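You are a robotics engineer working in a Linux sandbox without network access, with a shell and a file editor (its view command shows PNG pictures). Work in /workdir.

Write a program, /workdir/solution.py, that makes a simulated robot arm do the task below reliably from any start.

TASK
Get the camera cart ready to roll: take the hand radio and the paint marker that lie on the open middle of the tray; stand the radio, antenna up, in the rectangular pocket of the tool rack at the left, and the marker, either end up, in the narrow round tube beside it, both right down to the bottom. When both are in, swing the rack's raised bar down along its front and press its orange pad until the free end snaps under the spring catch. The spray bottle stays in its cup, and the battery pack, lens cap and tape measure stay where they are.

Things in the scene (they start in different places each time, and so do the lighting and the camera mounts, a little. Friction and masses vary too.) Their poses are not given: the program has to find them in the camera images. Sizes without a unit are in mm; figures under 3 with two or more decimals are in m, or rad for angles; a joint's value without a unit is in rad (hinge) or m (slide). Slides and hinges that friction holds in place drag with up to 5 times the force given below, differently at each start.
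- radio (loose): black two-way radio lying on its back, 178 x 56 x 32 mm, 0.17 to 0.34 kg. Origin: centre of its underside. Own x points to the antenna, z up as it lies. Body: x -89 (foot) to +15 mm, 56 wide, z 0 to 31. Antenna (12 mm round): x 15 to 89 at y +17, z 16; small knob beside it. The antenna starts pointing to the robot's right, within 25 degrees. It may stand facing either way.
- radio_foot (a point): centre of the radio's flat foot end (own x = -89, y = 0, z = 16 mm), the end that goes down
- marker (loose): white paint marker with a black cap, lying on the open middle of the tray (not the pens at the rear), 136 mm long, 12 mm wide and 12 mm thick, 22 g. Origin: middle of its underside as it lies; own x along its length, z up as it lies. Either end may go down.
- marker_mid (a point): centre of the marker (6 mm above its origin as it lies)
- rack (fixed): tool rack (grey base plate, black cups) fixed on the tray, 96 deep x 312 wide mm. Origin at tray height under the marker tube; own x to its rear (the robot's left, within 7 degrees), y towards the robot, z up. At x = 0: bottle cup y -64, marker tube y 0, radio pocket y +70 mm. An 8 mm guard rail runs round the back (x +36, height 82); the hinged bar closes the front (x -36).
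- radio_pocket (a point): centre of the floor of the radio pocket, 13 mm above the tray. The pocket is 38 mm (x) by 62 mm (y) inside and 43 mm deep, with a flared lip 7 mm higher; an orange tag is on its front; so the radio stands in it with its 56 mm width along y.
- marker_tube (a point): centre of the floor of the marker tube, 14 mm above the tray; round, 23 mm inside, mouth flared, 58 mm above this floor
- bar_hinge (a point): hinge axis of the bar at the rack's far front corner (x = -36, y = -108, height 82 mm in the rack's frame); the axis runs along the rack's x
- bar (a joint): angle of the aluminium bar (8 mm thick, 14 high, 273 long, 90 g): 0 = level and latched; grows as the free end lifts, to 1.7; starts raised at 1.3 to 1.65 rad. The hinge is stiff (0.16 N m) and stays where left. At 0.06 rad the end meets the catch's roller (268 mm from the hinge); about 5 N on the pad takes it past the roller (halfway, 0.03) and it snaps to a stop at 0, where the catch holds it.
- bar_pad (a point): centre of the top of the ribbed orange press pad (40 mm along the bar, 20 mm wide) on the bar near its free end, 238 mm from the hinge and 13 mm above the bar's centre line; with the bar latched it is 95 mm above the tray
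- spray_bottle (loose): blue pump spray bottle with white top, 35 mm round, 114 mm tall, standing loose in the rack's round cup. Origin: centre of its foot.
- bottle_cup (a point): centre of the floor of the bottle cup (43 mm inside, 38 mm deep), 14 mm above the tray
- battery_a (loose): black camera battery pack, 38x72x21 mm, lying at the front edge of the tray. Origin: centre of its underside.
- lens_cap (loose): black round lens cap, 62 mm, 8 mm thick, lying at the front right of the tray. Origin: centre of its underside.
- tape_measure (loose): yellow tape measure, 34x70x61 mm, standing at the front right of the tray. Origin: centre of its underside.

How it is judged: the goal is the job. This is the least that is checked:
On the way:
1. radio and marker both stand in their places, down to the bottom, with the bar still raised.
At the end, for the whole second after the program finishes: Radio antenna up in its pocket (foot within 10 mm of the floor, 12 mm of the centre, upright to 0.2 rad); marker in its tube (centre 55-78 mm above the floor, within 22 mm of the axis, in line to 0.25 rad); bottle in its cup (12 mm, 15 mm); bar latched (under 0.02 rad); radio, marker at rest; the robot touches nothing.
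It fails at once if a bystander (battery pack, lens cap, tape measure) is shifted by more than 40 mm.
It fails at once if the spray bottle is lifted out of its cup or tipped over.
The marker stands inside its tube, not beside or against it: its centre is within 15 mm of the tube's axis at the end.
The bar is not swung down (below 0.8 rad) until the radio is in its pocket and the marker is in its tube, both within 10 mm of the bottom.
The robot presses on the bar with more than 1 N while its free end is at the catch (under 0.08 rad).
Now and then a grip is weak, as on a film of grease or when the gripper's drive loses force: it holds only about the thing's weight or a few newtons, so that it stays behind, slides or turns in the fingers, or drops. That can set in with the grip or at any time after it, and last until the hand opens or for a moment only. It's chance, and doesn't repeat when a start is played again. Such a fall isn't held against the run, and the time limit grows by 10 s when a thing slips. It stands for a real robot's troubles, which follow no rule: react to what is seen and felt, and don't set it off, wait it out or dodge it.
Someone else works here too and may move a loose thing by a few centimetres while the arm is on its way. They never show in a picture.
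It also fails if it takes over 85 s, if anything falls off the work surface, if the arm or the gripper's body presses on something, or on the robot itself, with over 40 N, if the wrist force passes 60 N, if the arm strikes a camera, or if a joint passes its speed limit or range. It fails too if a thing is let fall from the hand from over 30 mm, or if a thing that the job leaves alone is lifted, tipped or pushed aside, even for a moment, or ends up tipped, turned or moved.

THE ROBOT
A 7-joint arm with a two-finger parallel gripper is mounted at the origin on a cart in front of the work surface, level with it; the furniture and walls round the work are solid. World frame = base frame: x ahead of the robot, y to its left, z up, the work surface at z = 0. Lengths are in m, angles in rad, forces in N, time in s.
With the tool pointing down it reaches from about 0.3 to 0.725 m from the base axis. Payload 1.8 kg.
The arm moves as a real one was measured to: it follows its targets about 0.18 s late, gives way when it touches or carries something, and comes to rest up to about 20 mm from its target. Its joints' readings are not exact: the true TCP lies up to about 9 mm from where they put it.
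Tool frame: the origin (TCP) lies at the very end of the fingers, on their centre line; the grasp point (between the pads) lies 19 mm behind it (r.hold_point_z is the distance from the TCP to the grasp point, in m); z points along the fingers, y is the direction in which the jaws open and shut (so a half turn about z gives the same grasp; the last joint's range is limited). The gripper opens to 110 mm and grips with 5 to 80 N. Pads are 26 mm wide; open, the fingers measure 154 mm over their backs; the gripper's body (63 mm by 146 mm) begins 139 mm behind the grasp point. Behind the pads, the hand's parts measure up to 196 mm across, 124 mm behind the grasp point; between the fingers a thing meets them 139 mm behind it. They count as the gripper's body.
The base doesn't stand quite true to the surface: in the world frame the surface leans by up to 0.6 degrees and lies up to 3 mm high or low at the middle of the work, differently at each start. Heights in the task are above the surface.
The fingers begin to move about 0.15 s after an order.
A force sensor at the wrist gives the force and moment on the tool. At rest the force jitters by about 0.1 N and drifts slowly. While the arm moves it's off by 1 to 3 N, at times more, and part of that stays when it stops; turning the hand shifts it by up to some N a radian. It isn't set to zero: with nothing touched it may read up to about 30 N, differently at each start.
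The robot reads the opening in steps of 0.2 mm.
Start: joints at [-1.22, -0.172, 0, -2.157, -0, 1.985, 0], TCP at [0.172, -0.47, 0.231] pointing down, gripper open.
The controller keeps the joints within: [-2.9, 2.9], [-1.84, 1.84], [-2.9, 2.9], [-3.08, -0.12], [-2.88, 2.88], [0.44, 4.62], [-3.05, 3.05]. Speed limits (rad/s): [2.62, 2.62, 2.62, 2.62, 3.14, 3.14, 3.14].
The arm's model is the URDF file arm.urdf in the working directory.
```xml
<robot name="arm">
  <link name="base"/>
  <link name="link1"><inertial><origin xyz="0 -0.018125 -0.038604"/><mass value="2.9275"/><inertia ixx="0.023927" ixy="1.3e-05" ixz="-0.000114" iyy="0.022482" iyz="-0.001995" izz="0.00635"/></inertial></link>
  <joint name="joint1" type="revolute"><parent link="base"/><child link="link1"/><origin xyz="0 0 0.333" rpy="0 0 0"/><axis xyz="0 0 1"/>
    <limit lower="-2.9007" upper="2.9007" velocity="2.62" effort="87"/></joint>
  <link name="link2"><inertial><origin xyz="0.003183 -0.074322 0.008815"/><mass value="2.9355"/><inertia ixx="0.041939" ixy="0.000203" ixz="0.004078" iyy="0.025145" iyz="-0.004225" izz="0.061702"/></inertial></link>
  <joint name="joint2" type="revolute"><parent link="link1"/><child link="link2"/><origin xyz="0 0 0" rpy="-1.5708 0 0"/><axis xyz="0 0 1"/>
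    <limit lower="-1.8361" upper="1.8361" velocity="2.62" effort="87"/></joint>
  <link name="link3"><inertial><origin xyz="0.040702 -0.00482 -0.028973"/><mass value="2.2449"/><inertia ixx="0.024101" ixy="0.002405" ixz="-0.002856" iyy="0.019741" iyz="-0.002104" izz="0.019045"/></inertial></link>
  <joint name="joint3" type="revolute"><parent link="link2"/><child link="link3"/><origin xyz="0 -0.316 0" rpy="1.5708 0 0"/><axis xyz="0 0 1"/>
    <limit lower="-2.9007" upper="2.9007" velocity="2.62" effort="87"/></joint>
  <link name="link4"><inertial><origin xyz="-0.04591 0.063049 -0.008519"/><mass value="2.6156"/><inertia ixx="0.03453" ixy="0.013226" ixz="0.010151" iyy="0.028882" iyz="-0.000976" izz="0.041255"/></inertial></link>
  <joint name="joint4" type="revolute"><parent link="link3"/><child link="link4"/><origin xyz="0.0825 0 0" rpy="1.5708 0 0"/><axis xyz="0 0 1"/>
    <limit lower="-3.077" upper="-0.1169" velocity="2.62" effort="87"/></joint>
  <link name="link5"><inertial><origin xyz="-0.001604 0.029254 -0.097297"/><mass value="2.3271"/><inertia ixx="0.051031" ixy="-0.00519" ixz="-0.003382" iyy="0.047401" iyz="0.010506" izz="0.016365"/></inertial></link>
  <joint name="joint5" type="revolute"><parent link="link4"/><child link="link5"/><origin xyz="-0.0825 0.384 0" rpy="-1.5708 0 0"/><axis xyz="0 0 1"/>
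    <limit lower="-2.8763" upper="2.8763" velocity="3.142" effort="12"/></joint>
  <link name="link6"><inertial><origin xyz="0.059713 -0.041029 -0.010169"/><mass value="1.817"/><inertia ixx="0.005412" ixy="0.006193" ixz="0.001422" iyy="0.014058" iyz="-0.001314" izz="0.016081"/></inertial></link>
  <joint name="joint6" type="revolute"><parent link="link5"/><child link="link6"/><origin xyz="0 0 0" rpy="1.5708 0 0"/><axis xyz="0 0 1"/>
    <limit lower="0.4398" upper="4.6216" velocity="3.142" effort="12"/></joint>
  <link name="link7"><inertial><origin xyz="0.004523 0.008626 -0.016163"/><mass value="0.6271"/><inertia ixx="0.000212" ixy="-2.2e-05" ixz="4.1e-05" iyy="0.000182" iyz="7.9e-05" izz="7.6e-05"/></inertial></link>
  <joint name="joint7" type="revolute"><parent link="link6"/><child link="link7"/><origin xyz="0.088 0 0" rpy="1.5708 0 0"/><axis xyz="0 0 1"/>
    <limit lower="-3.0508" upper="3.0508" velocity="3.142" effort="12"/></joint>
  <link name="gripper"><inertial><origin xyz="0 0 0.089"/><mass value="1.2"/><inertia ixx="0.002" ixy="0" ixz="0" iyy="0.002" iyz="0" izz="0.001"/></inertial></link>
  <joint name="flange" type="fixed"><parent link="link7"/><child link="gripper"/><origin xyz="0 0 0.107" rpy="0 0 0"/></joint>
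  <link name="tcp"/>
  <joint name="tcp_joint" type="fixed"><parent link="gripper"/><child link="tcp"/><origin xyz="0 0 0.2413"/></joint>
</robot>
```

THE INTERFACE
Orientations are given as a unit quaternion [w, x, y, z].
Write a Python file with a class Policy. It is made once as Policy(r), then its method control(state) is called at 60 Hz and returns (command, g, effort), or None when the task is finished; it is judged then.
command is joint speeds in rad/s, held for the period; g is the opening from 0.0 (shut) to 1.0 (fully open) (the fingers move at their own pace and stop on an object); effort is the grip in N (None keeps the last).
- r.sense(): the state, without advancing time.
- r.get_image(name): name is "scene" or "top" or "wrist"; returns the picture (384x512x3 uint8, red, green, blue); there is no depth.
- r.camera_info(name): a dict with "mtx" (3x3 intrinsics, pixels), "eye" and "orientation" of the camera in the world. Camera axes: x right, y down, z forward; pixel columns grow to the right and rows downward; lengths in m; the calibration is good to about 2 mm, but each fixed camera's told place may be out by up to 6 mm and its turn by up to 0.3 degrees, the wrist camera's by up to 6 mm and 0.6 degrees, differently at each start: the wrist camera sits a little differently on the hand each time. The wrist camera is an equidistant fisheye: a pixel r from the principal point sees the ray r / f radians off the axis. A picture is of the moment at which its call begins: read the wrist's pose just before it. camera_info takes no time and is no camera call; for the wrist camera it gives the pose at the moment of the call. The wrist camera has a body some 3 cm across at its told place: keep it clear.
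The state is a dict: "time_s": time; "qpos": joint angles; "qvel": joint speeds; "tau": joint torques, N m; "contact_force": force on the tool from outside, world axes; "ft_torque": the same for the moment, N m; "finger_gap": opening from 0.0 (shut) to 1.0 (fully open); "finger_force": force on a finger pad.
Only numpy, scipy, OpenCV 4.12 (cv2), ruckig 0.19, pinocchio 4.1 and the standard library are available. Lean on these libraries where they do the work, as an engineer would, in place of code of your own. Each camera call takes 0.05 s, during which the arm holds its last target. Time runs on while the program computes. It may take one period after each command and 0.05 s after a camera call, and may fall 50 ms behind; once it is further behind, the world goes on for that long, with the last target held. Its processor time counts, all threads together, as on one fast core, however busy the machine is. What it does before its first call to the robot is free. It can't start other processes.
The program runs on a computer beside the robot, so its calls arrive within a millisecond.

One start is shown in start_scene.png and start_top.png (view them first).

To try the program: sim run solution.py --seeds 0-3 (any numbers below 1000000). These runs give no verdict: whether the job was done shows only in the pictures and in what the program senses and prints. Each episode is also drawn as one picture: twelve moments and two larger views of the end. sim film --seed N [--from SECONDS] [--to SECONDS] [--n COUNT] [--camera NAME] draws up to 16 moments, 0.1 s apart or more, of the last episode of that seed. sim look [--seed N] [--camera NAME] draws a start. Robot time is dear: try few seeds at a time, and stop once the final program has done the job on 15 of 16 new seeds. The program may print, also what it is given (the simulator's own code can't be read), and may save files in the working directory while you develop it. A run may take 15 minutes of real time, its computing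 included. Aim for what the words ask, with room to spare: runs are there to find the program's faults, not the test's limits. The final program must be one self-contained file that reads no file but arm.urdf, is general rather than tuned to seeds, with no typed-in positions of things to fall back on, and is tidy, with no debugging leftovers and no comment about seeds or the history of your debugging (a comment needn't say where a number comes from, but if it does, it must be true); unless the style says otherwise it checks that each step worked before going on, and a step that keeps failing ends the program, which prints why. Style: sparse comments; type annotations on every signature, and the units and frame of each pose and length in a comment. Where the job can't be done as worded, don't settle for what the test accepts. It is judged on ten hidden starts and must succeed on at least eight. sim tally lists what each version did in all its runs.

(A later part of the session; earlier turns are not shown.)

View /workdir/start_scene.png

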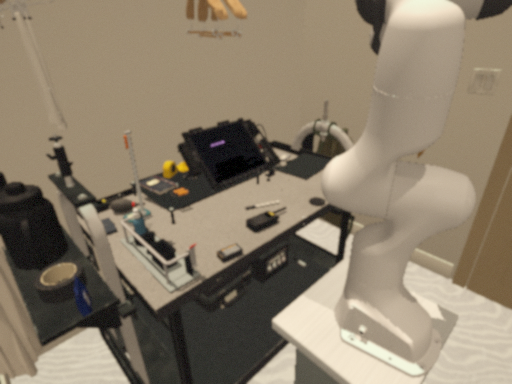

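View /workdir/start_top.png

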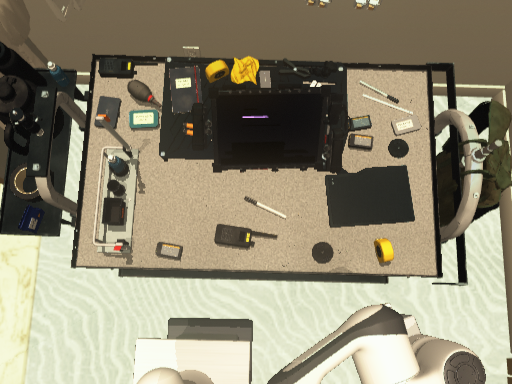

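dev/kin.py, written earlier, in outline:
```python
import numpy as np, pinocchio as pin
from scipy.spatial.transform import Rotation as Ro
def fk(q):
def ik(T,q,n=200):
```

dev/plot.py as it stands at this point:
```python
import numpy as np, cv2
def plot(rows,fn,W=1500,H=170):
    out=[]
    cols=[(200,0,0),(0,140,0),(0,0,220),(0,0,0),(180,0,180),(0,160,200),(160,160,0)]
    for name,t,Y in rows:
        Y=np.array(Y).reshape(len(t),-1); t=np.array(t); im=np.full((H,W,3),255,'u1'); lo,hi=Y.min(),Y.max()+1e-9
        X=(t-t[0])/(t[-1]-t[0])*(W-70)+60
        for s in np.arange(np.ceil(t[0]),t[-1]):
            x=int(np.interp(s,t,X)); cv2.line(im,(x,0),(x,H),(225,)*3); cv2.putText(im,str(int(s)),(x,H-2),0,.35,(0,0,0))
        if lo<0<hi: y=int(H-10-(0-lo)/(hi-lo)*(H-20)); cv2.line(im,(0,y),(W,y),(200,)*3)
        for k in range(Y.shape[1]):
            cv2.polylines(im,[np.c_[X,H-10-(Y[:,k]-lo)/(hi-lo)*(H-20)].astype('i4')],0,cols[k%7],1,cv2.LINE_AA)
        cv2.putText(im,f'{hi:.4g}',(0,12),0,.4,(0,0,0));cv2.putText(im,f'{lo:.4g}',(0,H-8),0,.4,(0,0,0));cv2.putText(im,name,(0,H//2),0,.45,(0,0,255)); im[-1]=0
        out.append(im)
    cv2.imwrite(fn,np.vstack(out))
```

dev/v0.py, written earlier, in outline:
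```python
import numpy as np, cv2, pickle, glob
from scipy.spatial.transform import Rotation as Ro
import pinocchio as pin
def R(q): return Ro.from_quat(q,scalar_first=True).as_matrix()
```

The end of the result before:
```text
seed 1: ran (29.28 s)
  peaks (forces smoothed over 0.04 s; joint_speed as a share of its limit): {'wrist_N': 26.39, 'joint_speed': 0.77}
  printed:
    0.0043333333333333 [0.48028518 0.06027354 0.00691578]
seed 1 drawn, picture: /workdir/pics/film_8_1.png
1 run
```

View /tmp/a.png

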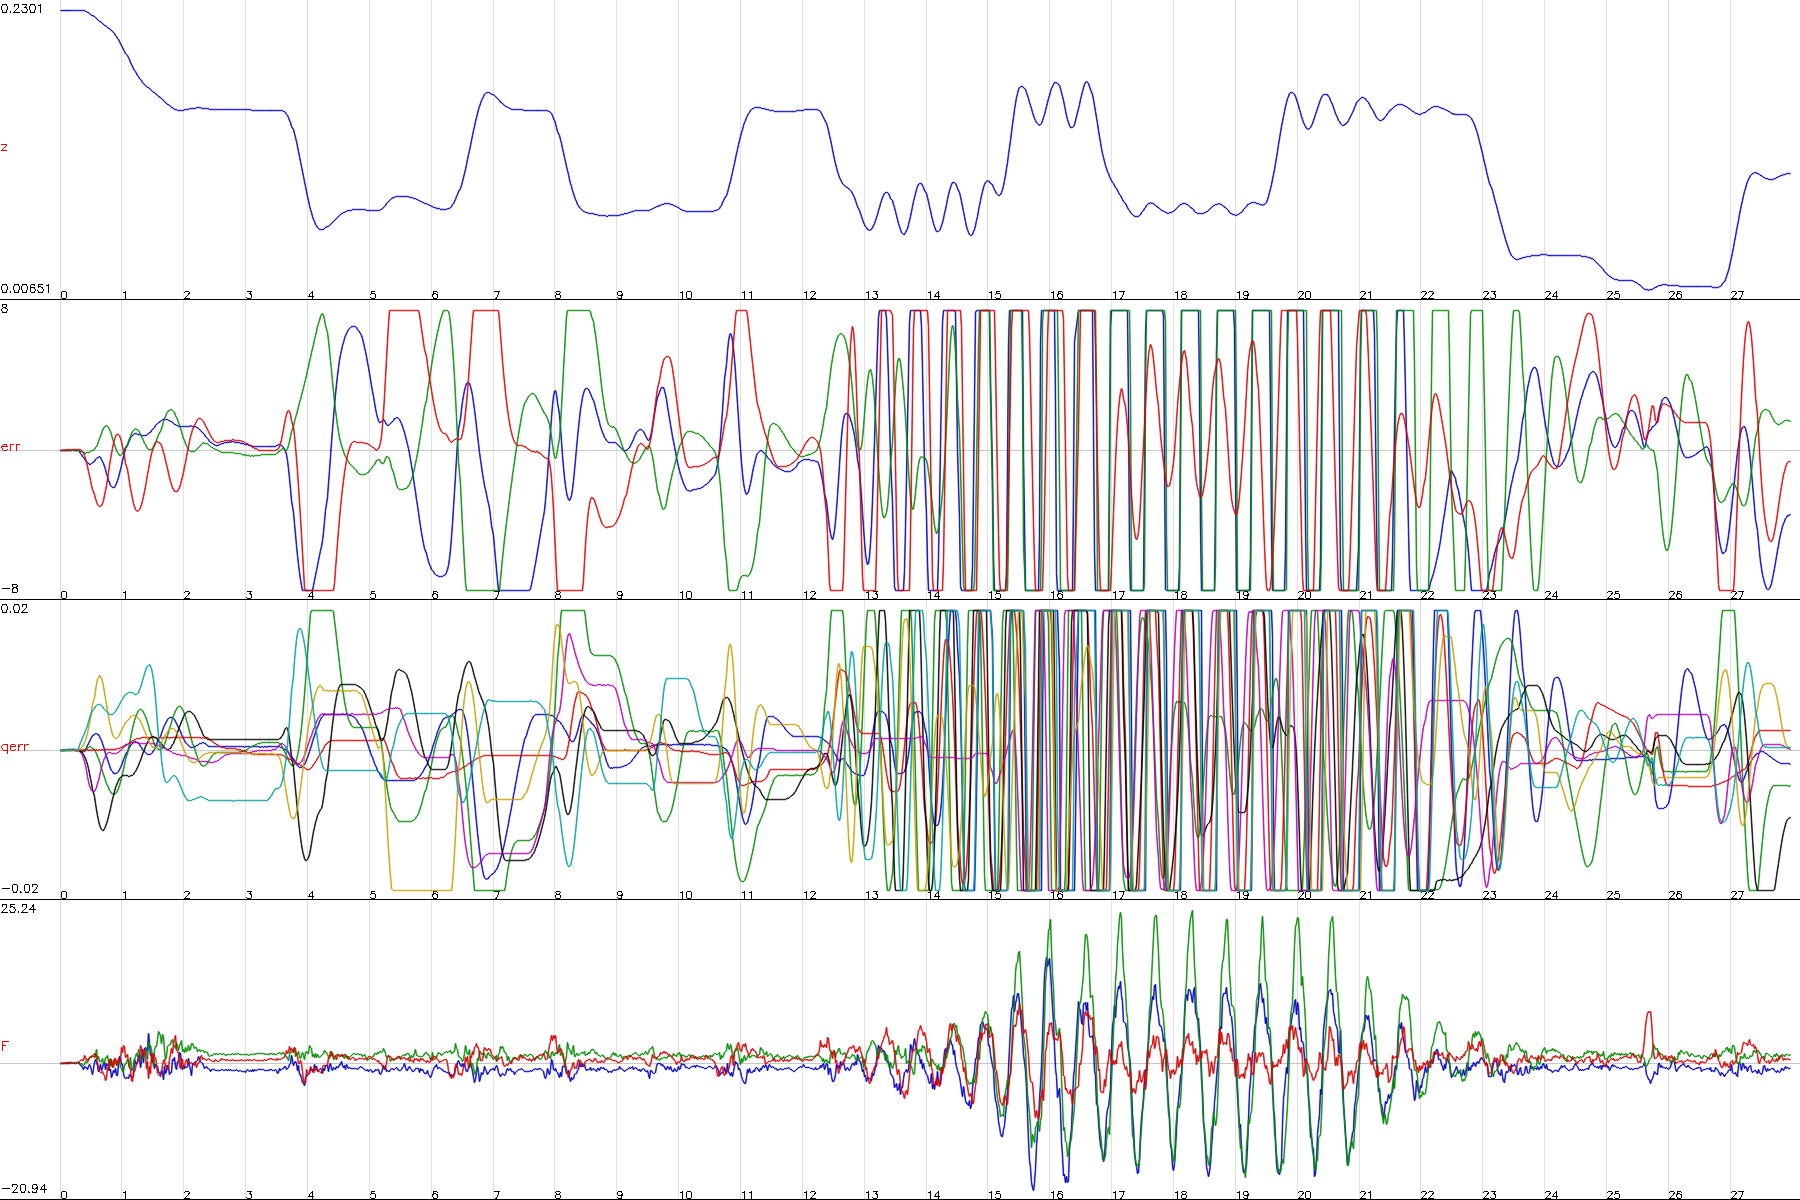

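```bash
cd /workdir; cat > dev/ident2.py <<'E'
import sys; sys.path.insert(0,'dev')
import pickle,numpy as np
from kin import *
from plot import plot
from scipy.signal import savgol_filter as sg
np.set_printoptions(precision=3,suppress=True,linewidth=170)
log,im=pickle.load(open('data/p2.pkl','rb'))
t=np.array([l[0]['time_s'] for l in log])
q=np.array([l[0]['qpos'] for l in log]);c=np.array([l[2] for l in log]);tau=np.array([l[0]['tau'] for l in log]);qv=np.array([l[0]['qvel'] for l in log])
qd=sg(q,7,3,1,1/60,axis=0); qdd=sg(q,7,3,2,1/60,axis=0)
G=np.array([pin.computeGeneralizedGravity(m,da,x).copy() for x in q]); D=np.array([pin.rnea(m,da,*x).copy() for x in zip(q,qd,qdd)])
n=slice(150,900)
plot([(f'j{j}',t[n],np.c_[(tau-G)[n,j],(D-G)[n,j],qd[n,j]*3]) for j in range(7)],'/tmp/a.png',1800,200)
ok=np.convolve(np.gradient(t)>.02,np.ones(15),'same')==0; ok[:12]=0; ok[t>25]=0
for nm,Y in (('tau',tau-G),('dyn',D-G)):
 for dl in range(1,9):
  A=[];b=[]
  for i in np.where(ok)[0]:
    J=pin.computeFrameJacobian(m,da,q[i],F,pin.LOCAL_WORLD_ALIGNED); e=c[i-dl]-q[i]
    J=J.copy(); J[:3]+=np.cross(J[3:].T,-.2413*fk(q[i]).rotation[:,2]).T
    Jt=J[:3].T@J[:3];Jr=J[3:].T@J[3:]
    row=np.c_[Jt@e,Jr@e,-Jt@qd[i],-Jr@qd[i],np.diag(e),-np.diag(qd[i]),-np.diag(np.sign(qd[i])),-np.eye(7),-np.diag(qdd[i])]
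    for j in range(7):
        if abs(qd[i,j])>.02: A.append(row[j]); b.append(Y[i,j])
  A=np.array(A);x=np.linalg.lstsq(A,b,rcond=None)[0]; print(nm,dl,np.std(A@x-b).round(3),x[:4],x[4:11],x[11:18],'\n     ',x[18:25],x[25:32],x[32:])
E
python3 dev/ident2.py
```

View /tmp/a.png

```text
tau 1 1.818 [183.737   0.202  -2.928  -0.306] [-59.886   3.626 211.579  10.106  19.453  -0.255  -2.406] [ 0.964  5.249 -2.08  -0.597  5.143 -0.768 -0.082] 
      [-0.703 -0.292  0.039  0.053 -0.582 -0.448 -0.369] [ 0.372  0.905 -3.112 -0.221 -0.629  0.745  0.041] [-2.426 -0.863  1.728 -0.105 -0.068 -0.096 -0.093]
tau 2 1.724 [188.653  -1.452  -0.888  -0.59 ] [-59.214  16.191 256.995  14.071  33.541  -2.308  -3.484] [ 0.695  7.071  8.257  0.172  6.806 -1.103 -0.263] 
      [-0.673 -0.126  0.225  0.072 -0.337 -0.51  -0.409] [ 0.322  0.716 -3.122 -0.238 -0.631  0.762  0.023] [-2.392 -0.589  1.961 -0.106  0.033 -0.123 -0.094]
tau 3 1.645 [192.818  -3.657   1.115  -0.904] [-57.86   34.406 311.526  18.083  51.985  -5.111  -4.819] [ 0.568  9.941 18.995  0.875  8.727 -1.544 -0.456] 
      [-0.654  0.077  0.517  0.078 -0.017 -0.589 -0.456] [ 0.265  0.446 -3.077 -0.25  -0.64   0.78  -0.001] [-2.366 -0.285  2.034 -0.131  0.126 -0.145 -0.092]
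tau 4 1.594 [195.643  -6.018   3.248  -1.155] [-56.157  56.471 374.671  21.869  69.591  -8.02   -6.121] [ 0.426 13.562 29.325  1.419 10.117 -1.979 -0.613] 
      [-0.654  0.261  0.922  0.059  0.291 -0.665 -0.498] [ 0.212  0.113 -2.984 -0.251 -0.673  0.799 -0.025] [-2.355 -0.034  1.921 -0.177  0.144 -0.146 -0.086]
tau 5 1.599 [196.108  -8.004   5.862  -1.268] [-54.36   74.749 445.247  24.654  77.01  -10.272  -7.195] [ 0.032 16.623 38.01   1.617  9.958 -2.239 -0.704] 
      [-0.677  0.313  1.411 -0.001  0.416 -0.725 -0.524] [ 0.176 -0.183 -2.848 -0.23  -0.749  0.815 -0.043] [-2.367  0.004  1.608 -0.244  0.039 -0.121 -0.078]
tau 6 1.696 [193.422  -9.473   9.435  -1.263] [-52.37   77.217 519.062  25.194  69.56  -11.912  -8.116] [-0.838 17.019 43.425  1.191  8.093 -2.228 -0.737] 
      [-0.718  0.123  1.881 -0.117  0.256 -0.779 -0.54 ] [ 0.163 -0.277 -2.673 -0.17  -0.857  0.829 -0.05 ] [-2.404 -0.3    1.076 -0.329 -0.134 -0.075 -0.072]
tau 7 1.892 [187.455 -10.583  14.102  -1.193] [-49.926  59.455 586.38   22.654  52.321 -13.844  -8.78 ] [-2.239 13.911 43.921 -0.016  5.384 -1.999 -0.703] 
      [-0.767 -0.279  2.141 -0.287 -0.102 -0.846 -0.55 ] [ 0.168 -0.095 -2.465 -0.068 -0.953  0.85  -0.056] [-2.461 -0.863  0.292 -0.413 -0.26  -0.021 -0.064]
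tau 8 2.171 [178.469 -11.225  19.322  -1.049] [-47.039  30.836 628.698  17.651  34.613 -16.736  -9.039] [-3.993  8.9   37.874 -1.809  2.781 -1.646 -0.611] 
      [-0.82  -0.73   1.955 -0.484 -0.474 -0.928 -0.546] [ 0.182  0.25  -2.257  0.062 -0.984  0.886 -0.058] [-2.528 -1.435 -0.778 -0.473 -0.27   0.034 -0.056]
dyn 1 1.641 [180.094   0.083   0.158  -0.288] [-55.551   9.403 200.452   6.54   21.549   0.738  -2.275] [ 1.408  5.995 -2.775 -1.234  5.258 -0.609 -0.12 ] 
      [-0.105  0.81   0.943  0.624  0.335  0.191 -0.051] [-0.014 -0.201 -2.916  0.332 -0.268  0.338  0.035] [-2.122 -0.66   1.618 -0.076  0.066 -0.047 -0.044]
dyn 2 1.563 [184.939  -1.413   2.334  -0.55 ] [-55.208  22.187 240.378   9.865  34.715  -0.849  -3.354] [ 1.138  7.867  6.791 -0.614  6.786 -0.877 -0.292] 
      [-0.087  0.97   1.091  0.638  0.57   0.138 -0.088] [-0.058 -0.394 -2.94   0.322 -0.273  0.351  0.021] [-2.096 -0.392  1.791 -0.082  0.158 -0.069 -0.047]
dyn 3 1.512 [189.38   -3.355   4.564  -0.824] [-54.398  39.987 286.594  13.157  51.043  -3.001  -4.614] [ 0.944 10.677 16.406 -0.075  8.447 -1.221 -0.472] 
      [-0.08   1.157  1.321  0.639  0.859  0.073 -0.13 ] [-0.108 -0.663 -2.926  0.319 -0.29   0.366  0.002] [-2.079 -0.107  1.795 -0.106  0.232 -0.084 -0.046]
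dyn 4 1.501 [192.77   -5.419   6.959  -1.036] [-53.395  60.646 339.691  16.148  65.348  -5.283  -5.822] [ 0.7   14.082 25.354  0.297  9.501 -1.558 -0.618] 
      [-0.094  1.314  1.645  0.618  1.116  0.008 -0.167] [-0.149 -0.981 -2.873  0.327 -0.335  0.383 -0.018] [-2.079  0.11   1.626 -0.15   0.227 -0.084 -0.041]
dyn 5 1.554 [193.928  -7.218   9.766  -1.138] [-52.303  76.429 400.059  18.122  69.158  -7.277  -6.892] [ 0.226 16.772 32.642  0.326  9.074 -1.766 -0.711] 
      [-0.128  1.331  2.049  0.559  1.183 -0.05  -0.193] [-0.168 -1.247 -2.774  0.357 -0.428  0.399 -0.032] [-2.1    0.106  1.286 -0.212  0.106 -0.063 -0.036]
dyn 6 1.689 [191.727  -8.739  13.327  -1.164] [-50.823  75.986 465.486  18.009  59.024  -9.229  -7.907] [-0.643 16.765 36.975 -0.226  7.132 -1.789 -0.753] 
      [-0.178  1.109  2.458  0.448  0.977 -0.112 -0.215] [-0.161 -1.305 -2.616  0.42  -0.554  0.416 -0.042] [-2.145 -0.234  0.766 -0.289 -0.071 -0.027 -0.03 ]
dyn 7 1.899 [185.565 -10.13   17.682  -1.156] [-48.566  55.997 528.052  15.217  40.612 -11.866  -8.633] [-1.933 13.406 36.996 -1.466  4.528 -1.656 -0.713] 
      [-0.231  0.691  2.711  0.29   0.595 -0.195 -0.236] [-0.13  -1.093 -2.394  0.519 -0.667  0.439 -0.055] [-2.209 -0.809  0.032 -0.361 -0.192  0.018 -0.021]
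dyn 8 2.169 [175.319 -11.116  22.316  -1.074] [-45.541  26.303 570.169  10.386  23.005 -15.461  -8.809] [-3.497  8.356 31.199 -3.189  2.12  -1.407 -0.595] 
      [-0.287  0.239  2.579  0.108  0.221 -0.291 -0.243] [-0.086 -0.728 -2.14   0.639 -0.705  0.474 -0.068] [-2.281 -1.376 -0.956 -0.407 -0.19   0.068 -0.01 ]
```

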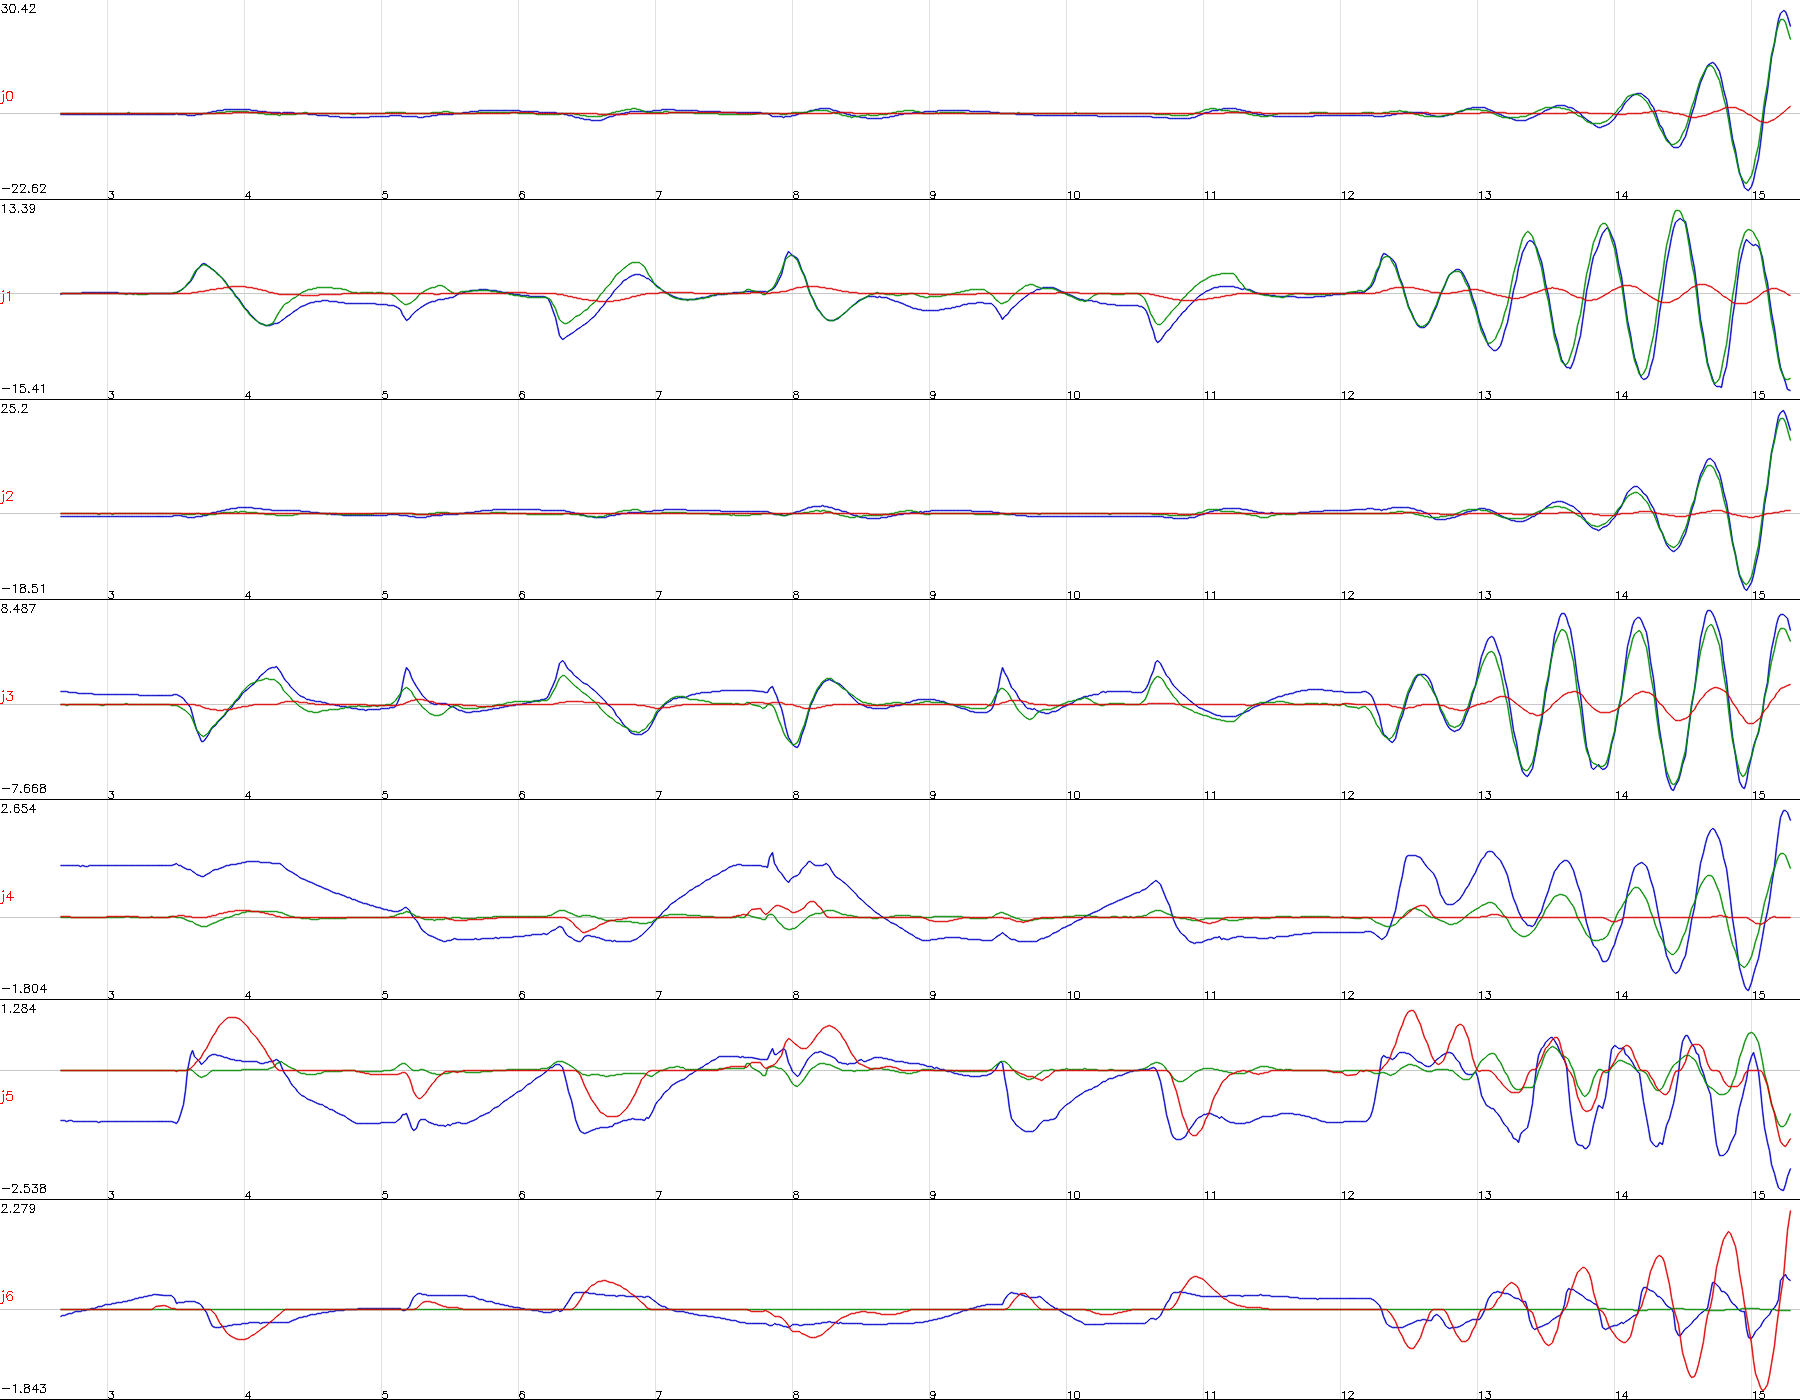

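```bash
cd /workdir; cat > dev/ident3.py <<'E'
import sys; sys.path.insert(0,'dev')
import pickle,numpy as np
from kin import *
from plot import plot
from scipy.signal import savgol_filter as sg, lfilter
np.set_printoptions(precision=2,suppress=True,linewidth=170)
S=[]
for f,k,tm in (('p1',1,99),('p2',2,12.2)):
    log,im=pickle.load(open(f'data/{f}.pkl','rb')); log=[l for l in log if l[0]['time_s']<tm]
    t=np.array([l[0]['time_s'] for l in log])
    q=np.array([l[0]['qpos'] for l in log]);c=np.array([l[k] for l in log]);tau=np.array([l[0]['tau'] for l in log]);qd=np.array([l[0]['qvel'] for l in log])
    G=np.array([pin.computeGeneralizedGravity(m,da,x).copy() for x in q])
    Js=np.array([pin.computeFrameJacobian(m,da,x,F,pin.LOCAL_WORLD_ALIGNED).copy() for x in q]); Z=np.array([fk(x).rotation[:,2] for x in q])
    S.append((t,q,c,tau-G,qd,Js,Z))
def fit(dl,a,off,show=False):
    A=[];b=[]
    for k,(t,q,c,Y,qd,Js,Z) in enumerate(S):
        cf=lfilter([1-a],[1,-a],c-c[0],axis=0)+c[0]; cf=np.r_[[c[0]]*dl,cf[:-dl]]; e=cf-q
        Jt=Js[:,:3]+np.cross(Js[:,3:].transpose(0,2,1),-off*Z[:,None]).transpose(0,2,1); Jr=Js[:,3:]
        f=lambda J,x:np.einsum('nij,nik,nk->nj',J,J,x)[...,None]
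        dg=lambda x:x[...,None]*np.eye(7)
        B=np.zeros((len(t),7,14)); B[:,:,7*k:7*k+7]=np.eye(7)
        A.append(np.concatenate([f(Jt,e),f(Jr,e),-f(Jt,qd),-f(Jr,qd),dg(e),-dg(qd),B],2)); b.append(Y)
    A=np.concatenate(A);b=np.concatenate(b); x=np.linalg.lstsq(A.reshape(-1,A.shape[2]),b.ravel(),rcond=None)[0]
    if show: plot([(f'j{j}',np.arange(len(b))/60,np.c_[b[:,j],(A@x)[:,j]]) for j in range(7)],'/tmp/a.png',1800,200)
    return np.std(A@x-b),x
R=sorted(((*fit(dl,a,off),dl,a,off) for dl in (1,2,3,4) for a in (0,.3,.5,.7) for off in (0,.12,.2413)),key=lambda r:r[0])
for r in R[:6]: print(round(r[0],4),r[2:],r[1][:4],r[1][4:11],r[1][11:18],r[1][18:])
fit(*R[0][2:],True)
E
python3 dev/ident3.py
```

```text
0.061 (4, 0.7, 0.2413) [427.75  16.83  33.47   1.95] [38.38 29.78 47.92 26.53 34.63 24.15  9.79] [4.2  6.17 3.98 5.1  2.69 1.71 0.98] [-0.13 -0.08 -0.14  0.17  0.03 -0.01  0.05  0.25 -0.07  0.27  0.19  0.09 -0.06  0.02]
0.0736 (4, 0.5, 0.2413) [375.74  15.11  35.53   2.1 ] [38.81 28.09 50.2  26.95 36.03 24.1   9.7 ] [5.25 6.17 4.7  5.58 3.65 2.26 1.17] [-0.13 -0.24 -0.15  0.24  0.03 -0.    0.05  0.21 -0.17  0.23  0.23  0.1  -0.07  0.02]
0.0825 (3, 0.7, 0.2413) [382.51  15.23  34.22   2.03] [38.12 28.25 49.95 26.95 35.95 24.17  9.59] [4.95 6.08 4.23 5.44 3.43 2.12 1.1 ] [-0.13 -0.22 -0.15  0.23  0.03 -0.    0.05  0.21 -0.16  0.23  0.23  0.1  -0.06  0.02]
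0.106 (4, 0.3, 0.2413) [348.9   14.02  35.13   2.09] [38.78 27.57 51.31 26.87 36.79 24.07  9.37] [5.67 6.16 4.62 5.71 4.1  2.48 1.2 ] [-0.13 -0.32 -0.15  0.27  0.03  0.01  0.05  0.18 -0.22  0.21  0.25  0.1  -0.07  0.02]
0.1346 (4, 0, 0.2413) [328.    13.08  34.41   2.05] [38.6  27.26 52.18 26.66 37.36 24.02  8.98] [5.96 6.15 4.41 5.77 4.44 2.64 1.2 ] [-0.14 -0.38 -0.16  0.3   0.03  0.01  0.06  0.17 -0.26  0.2   0.27  0.1  -0.08  0.02]
0.141 (3, 0.5, 0.2413) [326.99  12.97  34.15   2.03] [38.02 27.12 52.24 26.66 37.39 24.02  8.78] [5.89 6.11 4.24 5.76 4.44 2.63 1.17] [-0.14 -0.38 -0.16  0.3   0.03  0.01  0.06  0.16 -0.26  0.19  0.27  0.1  -0.08  0.02]
```

```bash
cd /workdir; cat >> dev/ident3.py <<'E'
R=sorted(((*fit(dl,a,.2413),dl,a) for dl in (3,4,5,6,7) for a in (0,.3,.5,.6,.7,.8)),key=lambda r:r[0])
print()
for r in R[:5]: print(round(r[0],4),r[2:],r[1][:4],r[1][4:11],r[1][11:18])
for (t,q,c,Y,qd,Js,Z) in S:
    qdd=sg(q,9,3,2,1/60,axis=0); D=np.array([pin.rnea(m,da,*x).copy()-pin.computeGeneralizedGravity(m,da,x[0]) for x in zip(q,qd,qdd)])
    for j in range(7):
        ok=abs(qd[:,j])>.015
        if ok.sum()<10: continue
        A=np.c_[np.sign(qd[:,j]),qd[:,j],qdd[:,j],np.ones(len(t))][ok]; x=np.linalg.lstsq(A,(Y-D)[ok,j],rcond=None)[0]; print(j,x,np.std(A@x-(Y-D)[ok,j]).round(2))
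E
python3 dev/ident3.py | tail -20
```

```text

0.0449 (5, 0.3) [397.24  15.95  35.89   2.1 ] [39.29 28.83 49.26 26.84 35.38 24.09  9.95] [4.96 6.25 4.77 5.46 3.31 2.09 1.14]
0.0514 (5, 0.5) [421.79  16.72  35.25   2.03] [39.09 29.69 48.21 26.55 34.7  24.09  9.9 ] [4.49 6.29 4.49 5.25 2.89 1.85 1.05]
0.0558 (4, 0.6) [397.37  15.89  35.27   2.07] [38.69 28.65 49.29 26.86 35.43 24.11  9.83] [4.86 6.18 4.57 5.42 3.27 2.05 1.11]
0.0577 (6, 0) [421.94  16.72  35.44   2.03] [39.61 30.02 48.2  26.48 34.69 24.1   9.96] [4.52 6.36 4.54 5.24 2.89 1.86 1.06]
0.061 (4, 0.7) [427.75  16.83  33.47   1.95] [38.38 29.78 47.92 26.53 34.63 24.15  9.79] [4.2  6.17 3.98 5.1  2.69 1.71 0.98]
0 [ 0.79 -0.48  0.08 -0.25] 0.16
1 [ 0.96 -0.    0.04 -1.21] 0.14
2 [ 0.54 -9.63 -0.76 -0.54] 0.05
3 [ 0.85 -0.28  0.24  0.75] 0.18
4 [ 0.97 -0.29  0.02  0.26] 0.11
5 [ 0.59  0.27 -0.09 -0.07] 0.25
6 [ 0.33 -0.04  0.03  0.  ] 0.02
0 [ 0.82 -0.59  0.19 -0.18] 0.06
1 [ 1.12 -0.12  0.07 -1.06] 0.15
2 [0.83 1.77 0.05 0.21] 0.05
3 [0.68 1.09 0.24 0.48] 0.18
4 [ 0.91 -0.4   0.01  0.35] 0.05
5 [ 0.67 -0.28  0.04 -0.38] 0.1
6 [ 0.33 -0.04  0.03  0.  ] 0.02
```

```bash
cd /workdir; cat > dev/tune.py <<'E'
import sys; sys.path.insert(0,'dev')
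import numpy as np
from kin import *
from collections import deque
from plot import plot
from multiprocessing import Pool
KQ=np.array([40,30,50,25,35,25,10.]);DQ=np.array([4,6,5,5,3,2,1.]);KX=np.array([400]*3+[15]*3);DX=np.array([37]*3+[2]*3)
FRI=np.array([.8,1.,.8,.8,.93,.63,.33]); G=m.getFrameId('gripper')
def mats(q):
    J=pin.computeFrameJacobian(m,da,q,G,pin.LOCAL_WORLD_ALIGNED).copy()
    return J.T*KX@J+np.diag(KQ),J.T*DX@J+np.diag(DQ),pin.crba(m,da,q)+.1*np.eye(7),J
d=np.radians; T=lambda p:tool(p,d(90),d(45),1)
q0=ik(T([.48,-.15,.15]),[-.6,.3,0,-2,0.6,2,-2.2])[0]; REF=[q0]*60; p0=np.array([.48,-.15,.15]); ends=[]
for p,t in [([.55,-.1,.07],1.),([.553,-.103,.07],.3),([.553,-.103,.02],1.5),([.5,-.05,.15],1),([.5,.1,.15],1),([.498,.102,.148],.3),([.498,.102,.09],1.5)]:
    n=int(t*60)
    for i in range(1,n+1):
        u=i/n; REF.append(ik(T(p0+(p-p0)*(10*u**3-15*u**4+6*u**5)),REF[-1],3)[0])
    p0=np.array(p); REF+=[REF[-1]]*36; ends.append(len(REF)-1)
def sim(par,seed):
    kp,ki,kf,v0,e0,kd,ec=par
    rg=np.random.default_rng(seed); f=FRI*rg.uniform(.75,1.25,7); b=rg.normal(0,.15,7); load=rg.uniform(-1,3)
    q=q0.copy();v=np.zeros(7);buf=deque([q0]*6,6);h=deque([q0]*7,7);I=np.zeros(7);ref=q0;vr=np.zeros(7);qt=q0;E=[];fr=np.zeros(7)
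    for r in REF:
        K,D,M,J=mats(q); Ki=np.linalg.inv(K)
        vn=(r-ref)*60;a=(vn-vr)*60;vr=vn;ref=r;h.append(r);e=h[0]-q; ev=(h[1]-h[0])*60-v
        E.append(np.r_[fk(q).translation-fk(h[0]).translation])
        I+=ki*np.clip(K@e,-ec,ec)/60
        t=r+kp*e+kd*ev+Ki@(D@vr+M@a+I+kf*FRI*np.tanh(vr/v0+e/e0))
        qt=qt+np.clip(t-qt,-2/60,2/60); buf.append(qt)
        Mi=np.linalg.inv(M); n=3; dt=1/60/n; dg=np.diag(Mi)
        for k in range(n):
            c=buf[0] if k<1 else buf[1] if False else buf[0]
            vv=v+dt*Mi@(K@(c-q)-D@v+b+J[2]*load)
            for it in range(3):
                for j in range(7):
                    fr[j]=min(f[j],max(-f[j],fr[j]-(vv[j]+dt*Mi[j]@fr)/(dt*dg[j])))
            v=vv+dt*Mi@fr; q=q+v*dt
    return np.array(E)*1e3
def cost(par):
    E=[np.linalg.norm(sim(par,s)[60:],axis=1) for s in range(3)]
    return np.sqrt(np.mean(np.square(E)))+np.mean([e[np.array(ends)-60] for e in E])
if __name__=='__main__':
    mu=np.log([.3,2,.8,.01,.004,.02,1.]); sd=np.ones(7)*.6; sd[2]=.15; rg=np.random.default_rng(0)
    with Pool(4) as P:
        for it in range(8):
            X=mu+sd*rg.normal(size=(24,7)); X[0]=mu; c=np.array(P.map(cost,np.exp(X))); k=np.argsort(c)[:6]; print(c[0].round(2),c[k[0]].round(2),np.exp(X[k[0]]).round(4),flush=True); mu=X[k].mean(0); sd=.6*sd+.4*X[k].std(0)
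    print(np.exp(mu))
    plot([(str(s),np.arange(len(REF))/60,sim(np.exp(mu),s)) for s in range(3,7)],'/tmp/a.png')
E
OMP_NUM_THREADS=1 OPENBLAS_NUM_THREADS=1 python3 dev/tune.py
```

View /tmp/a.png

```text
3.01 2.03 [6.0350e-01 3.2082e+00 9.0800e-01 1.0500e-02 1.7000e-03 1.8400e-02
 6.3020e-01]
2.75 1.88 [3.8700e-01 1.7575e+00 8.5470e-01 6.1000e-03 7.0000e-04 1.8600e-02
 4.9550e-01]
2.26 1.85 [4.7670e-01 2.7197e+00 7.9750e-01 2.4000e-03 1.1000e-03 1.8700e-02
 5.7870e-01]
2.03 1.7 [4.624e-01 1.296e+00 9.865e-01 4.800e-03 6.000e-04 2.910e-02 8.247e-01]
1.74 1.44 [9.8460e-01 1.4107e+00 9.5760e-01 3.8000e-03 7.0000e-04 2.4400e-02
 5.6190e-01]
1.44 1.38 [7.6020e-01 2.0286e+00 1.0246e+00 3.6000e-03 6.0000e-04 1.4700e-02
 1.0948e+00]
1.38 1.34 [1.3032e+00 1.0703e+00 9.3770e-01 4.9000e-03 5.0000e-04 1.3400e-02
 9.8720e-01]
1.36 1.23 [1.2675e+00 1.1479e+00 9.3710e-01 2.1000e-03 4.0000e-04 1.6900e-02
 1.2758e+00]
[8.80416032e-01 1.80696653e+00 9.38735923e-01 3.66278588e-03
 4.74735395e-04 1.48728224e-02 9.15328550e-01]
```

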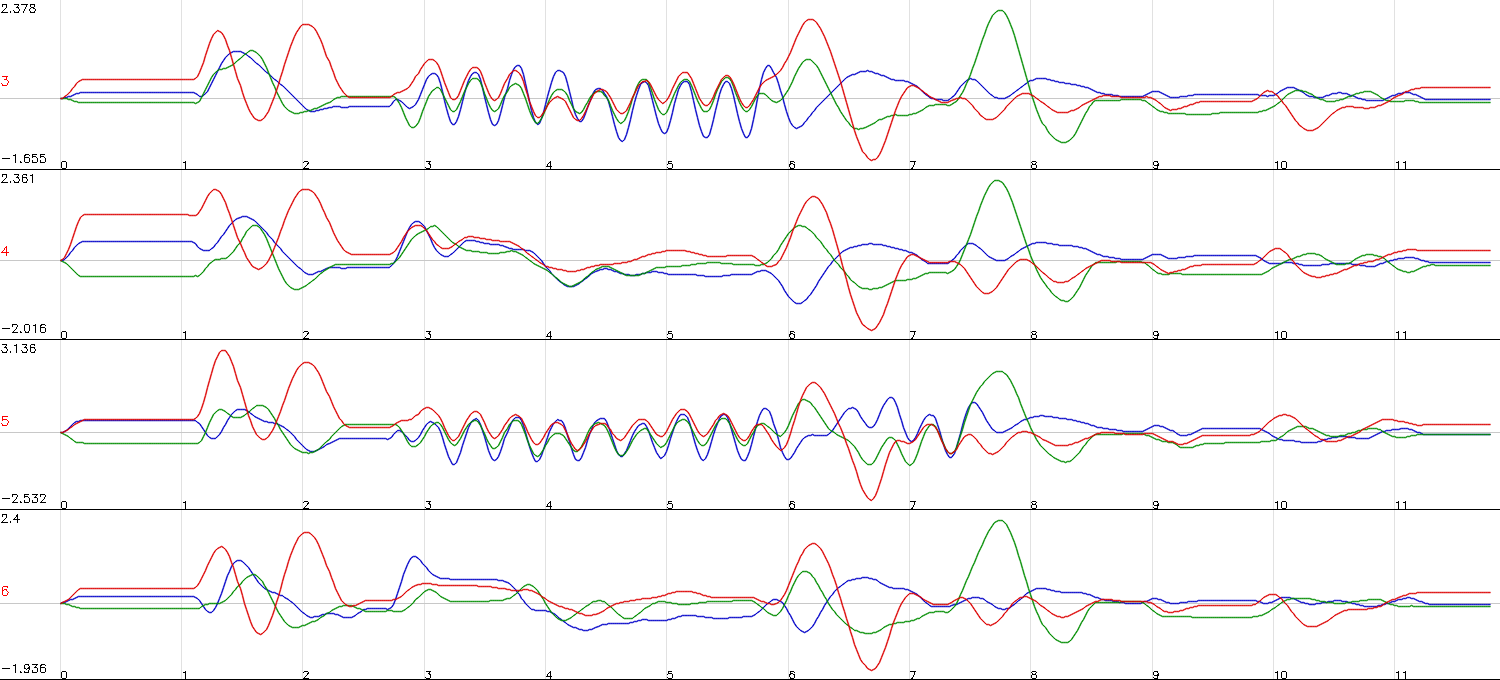

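```bash
cd /workdir; cat > dev/tri.py <<'E'
import sys; sys.path.insert(0,'dev')
import pickle,cv2,numpy as np,glob
from kin import *
from v0 import R
np.set_printoptions(precision=4,suppress=True)
log,im=pickle.load(open('data/p1.pkl','rb'))
W=[i for i in im if i['name']=='wrist'][1:]
def ray(i,uv):
    K=i['info']['mtx']; p=(np.array(uv,float)-K[:2,2])/K[0,0]; r=np.linalg.norm(p)
    return R(i['info']['orientation'])@np.r_[p/r*np.sin(r),np.cos(r)]
def tri(obs):
    A=0;b=0
    for k,uv in obs:
        d=ray(W[k],uv); P=np.eye(3)-np.outer(d,d); A=A+P; b=b+P@W[k]['info']['eye']
    x=np.linalg.solve(A,b); return x,[round(1e3*np.linalg.norm(np.cross(x-W[k]['info']['eye'],ray(W[k],uv))),1) for k,uv in obs]
if __name__=='__main__':
  # plane sweep views of the monitor
  from v0 import R
  def ortho(i,z):
    xs=np.arange(.85,.55,-.001); ys=np.arange(.2,-.45,-.001); X,Y=np.meshgrid(xs,ys,indexing='ij'); c=(np.stack([X,Y,0*X+z],-1)-i['info']['eye'])@R(i['info']['orientation'])
    r=np.hypot(c[...,0],c[...,1]); th=np.arctan2(r,c[...,2]); K=i['info']['mtx']; uv=(c[...,:2]*(th/r)[...,None]*K[0,0]+K[:2,2]).astype('f4')
    return cv2.remap(i['img'],uv,None,cv2.INTER_CUBIC)
  g=lambda i,f:cv2.resize((255*(i[...,::-1]/255.)**.45).astype('u1'),None,fx=f,fy=f,interpolation=cv2.INTER_CUBIC)
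  cv2.imwrite('/tmp/a.png',np.vstack([np.hstack([g(W[0]['img'][:128,:256],3),g(W[1]['img'][:128,128:384],3)]),np.hstack([g(W[2]['img'][:384,256:],3),g(W[3]['img'][:384,256:],3)])]))
  D=[pickle.load(open(f,'rb')) for f in sorted(glob.glob('data/s_*'))]
E
python3 dev/tri.py
```

View /tmp/a.png

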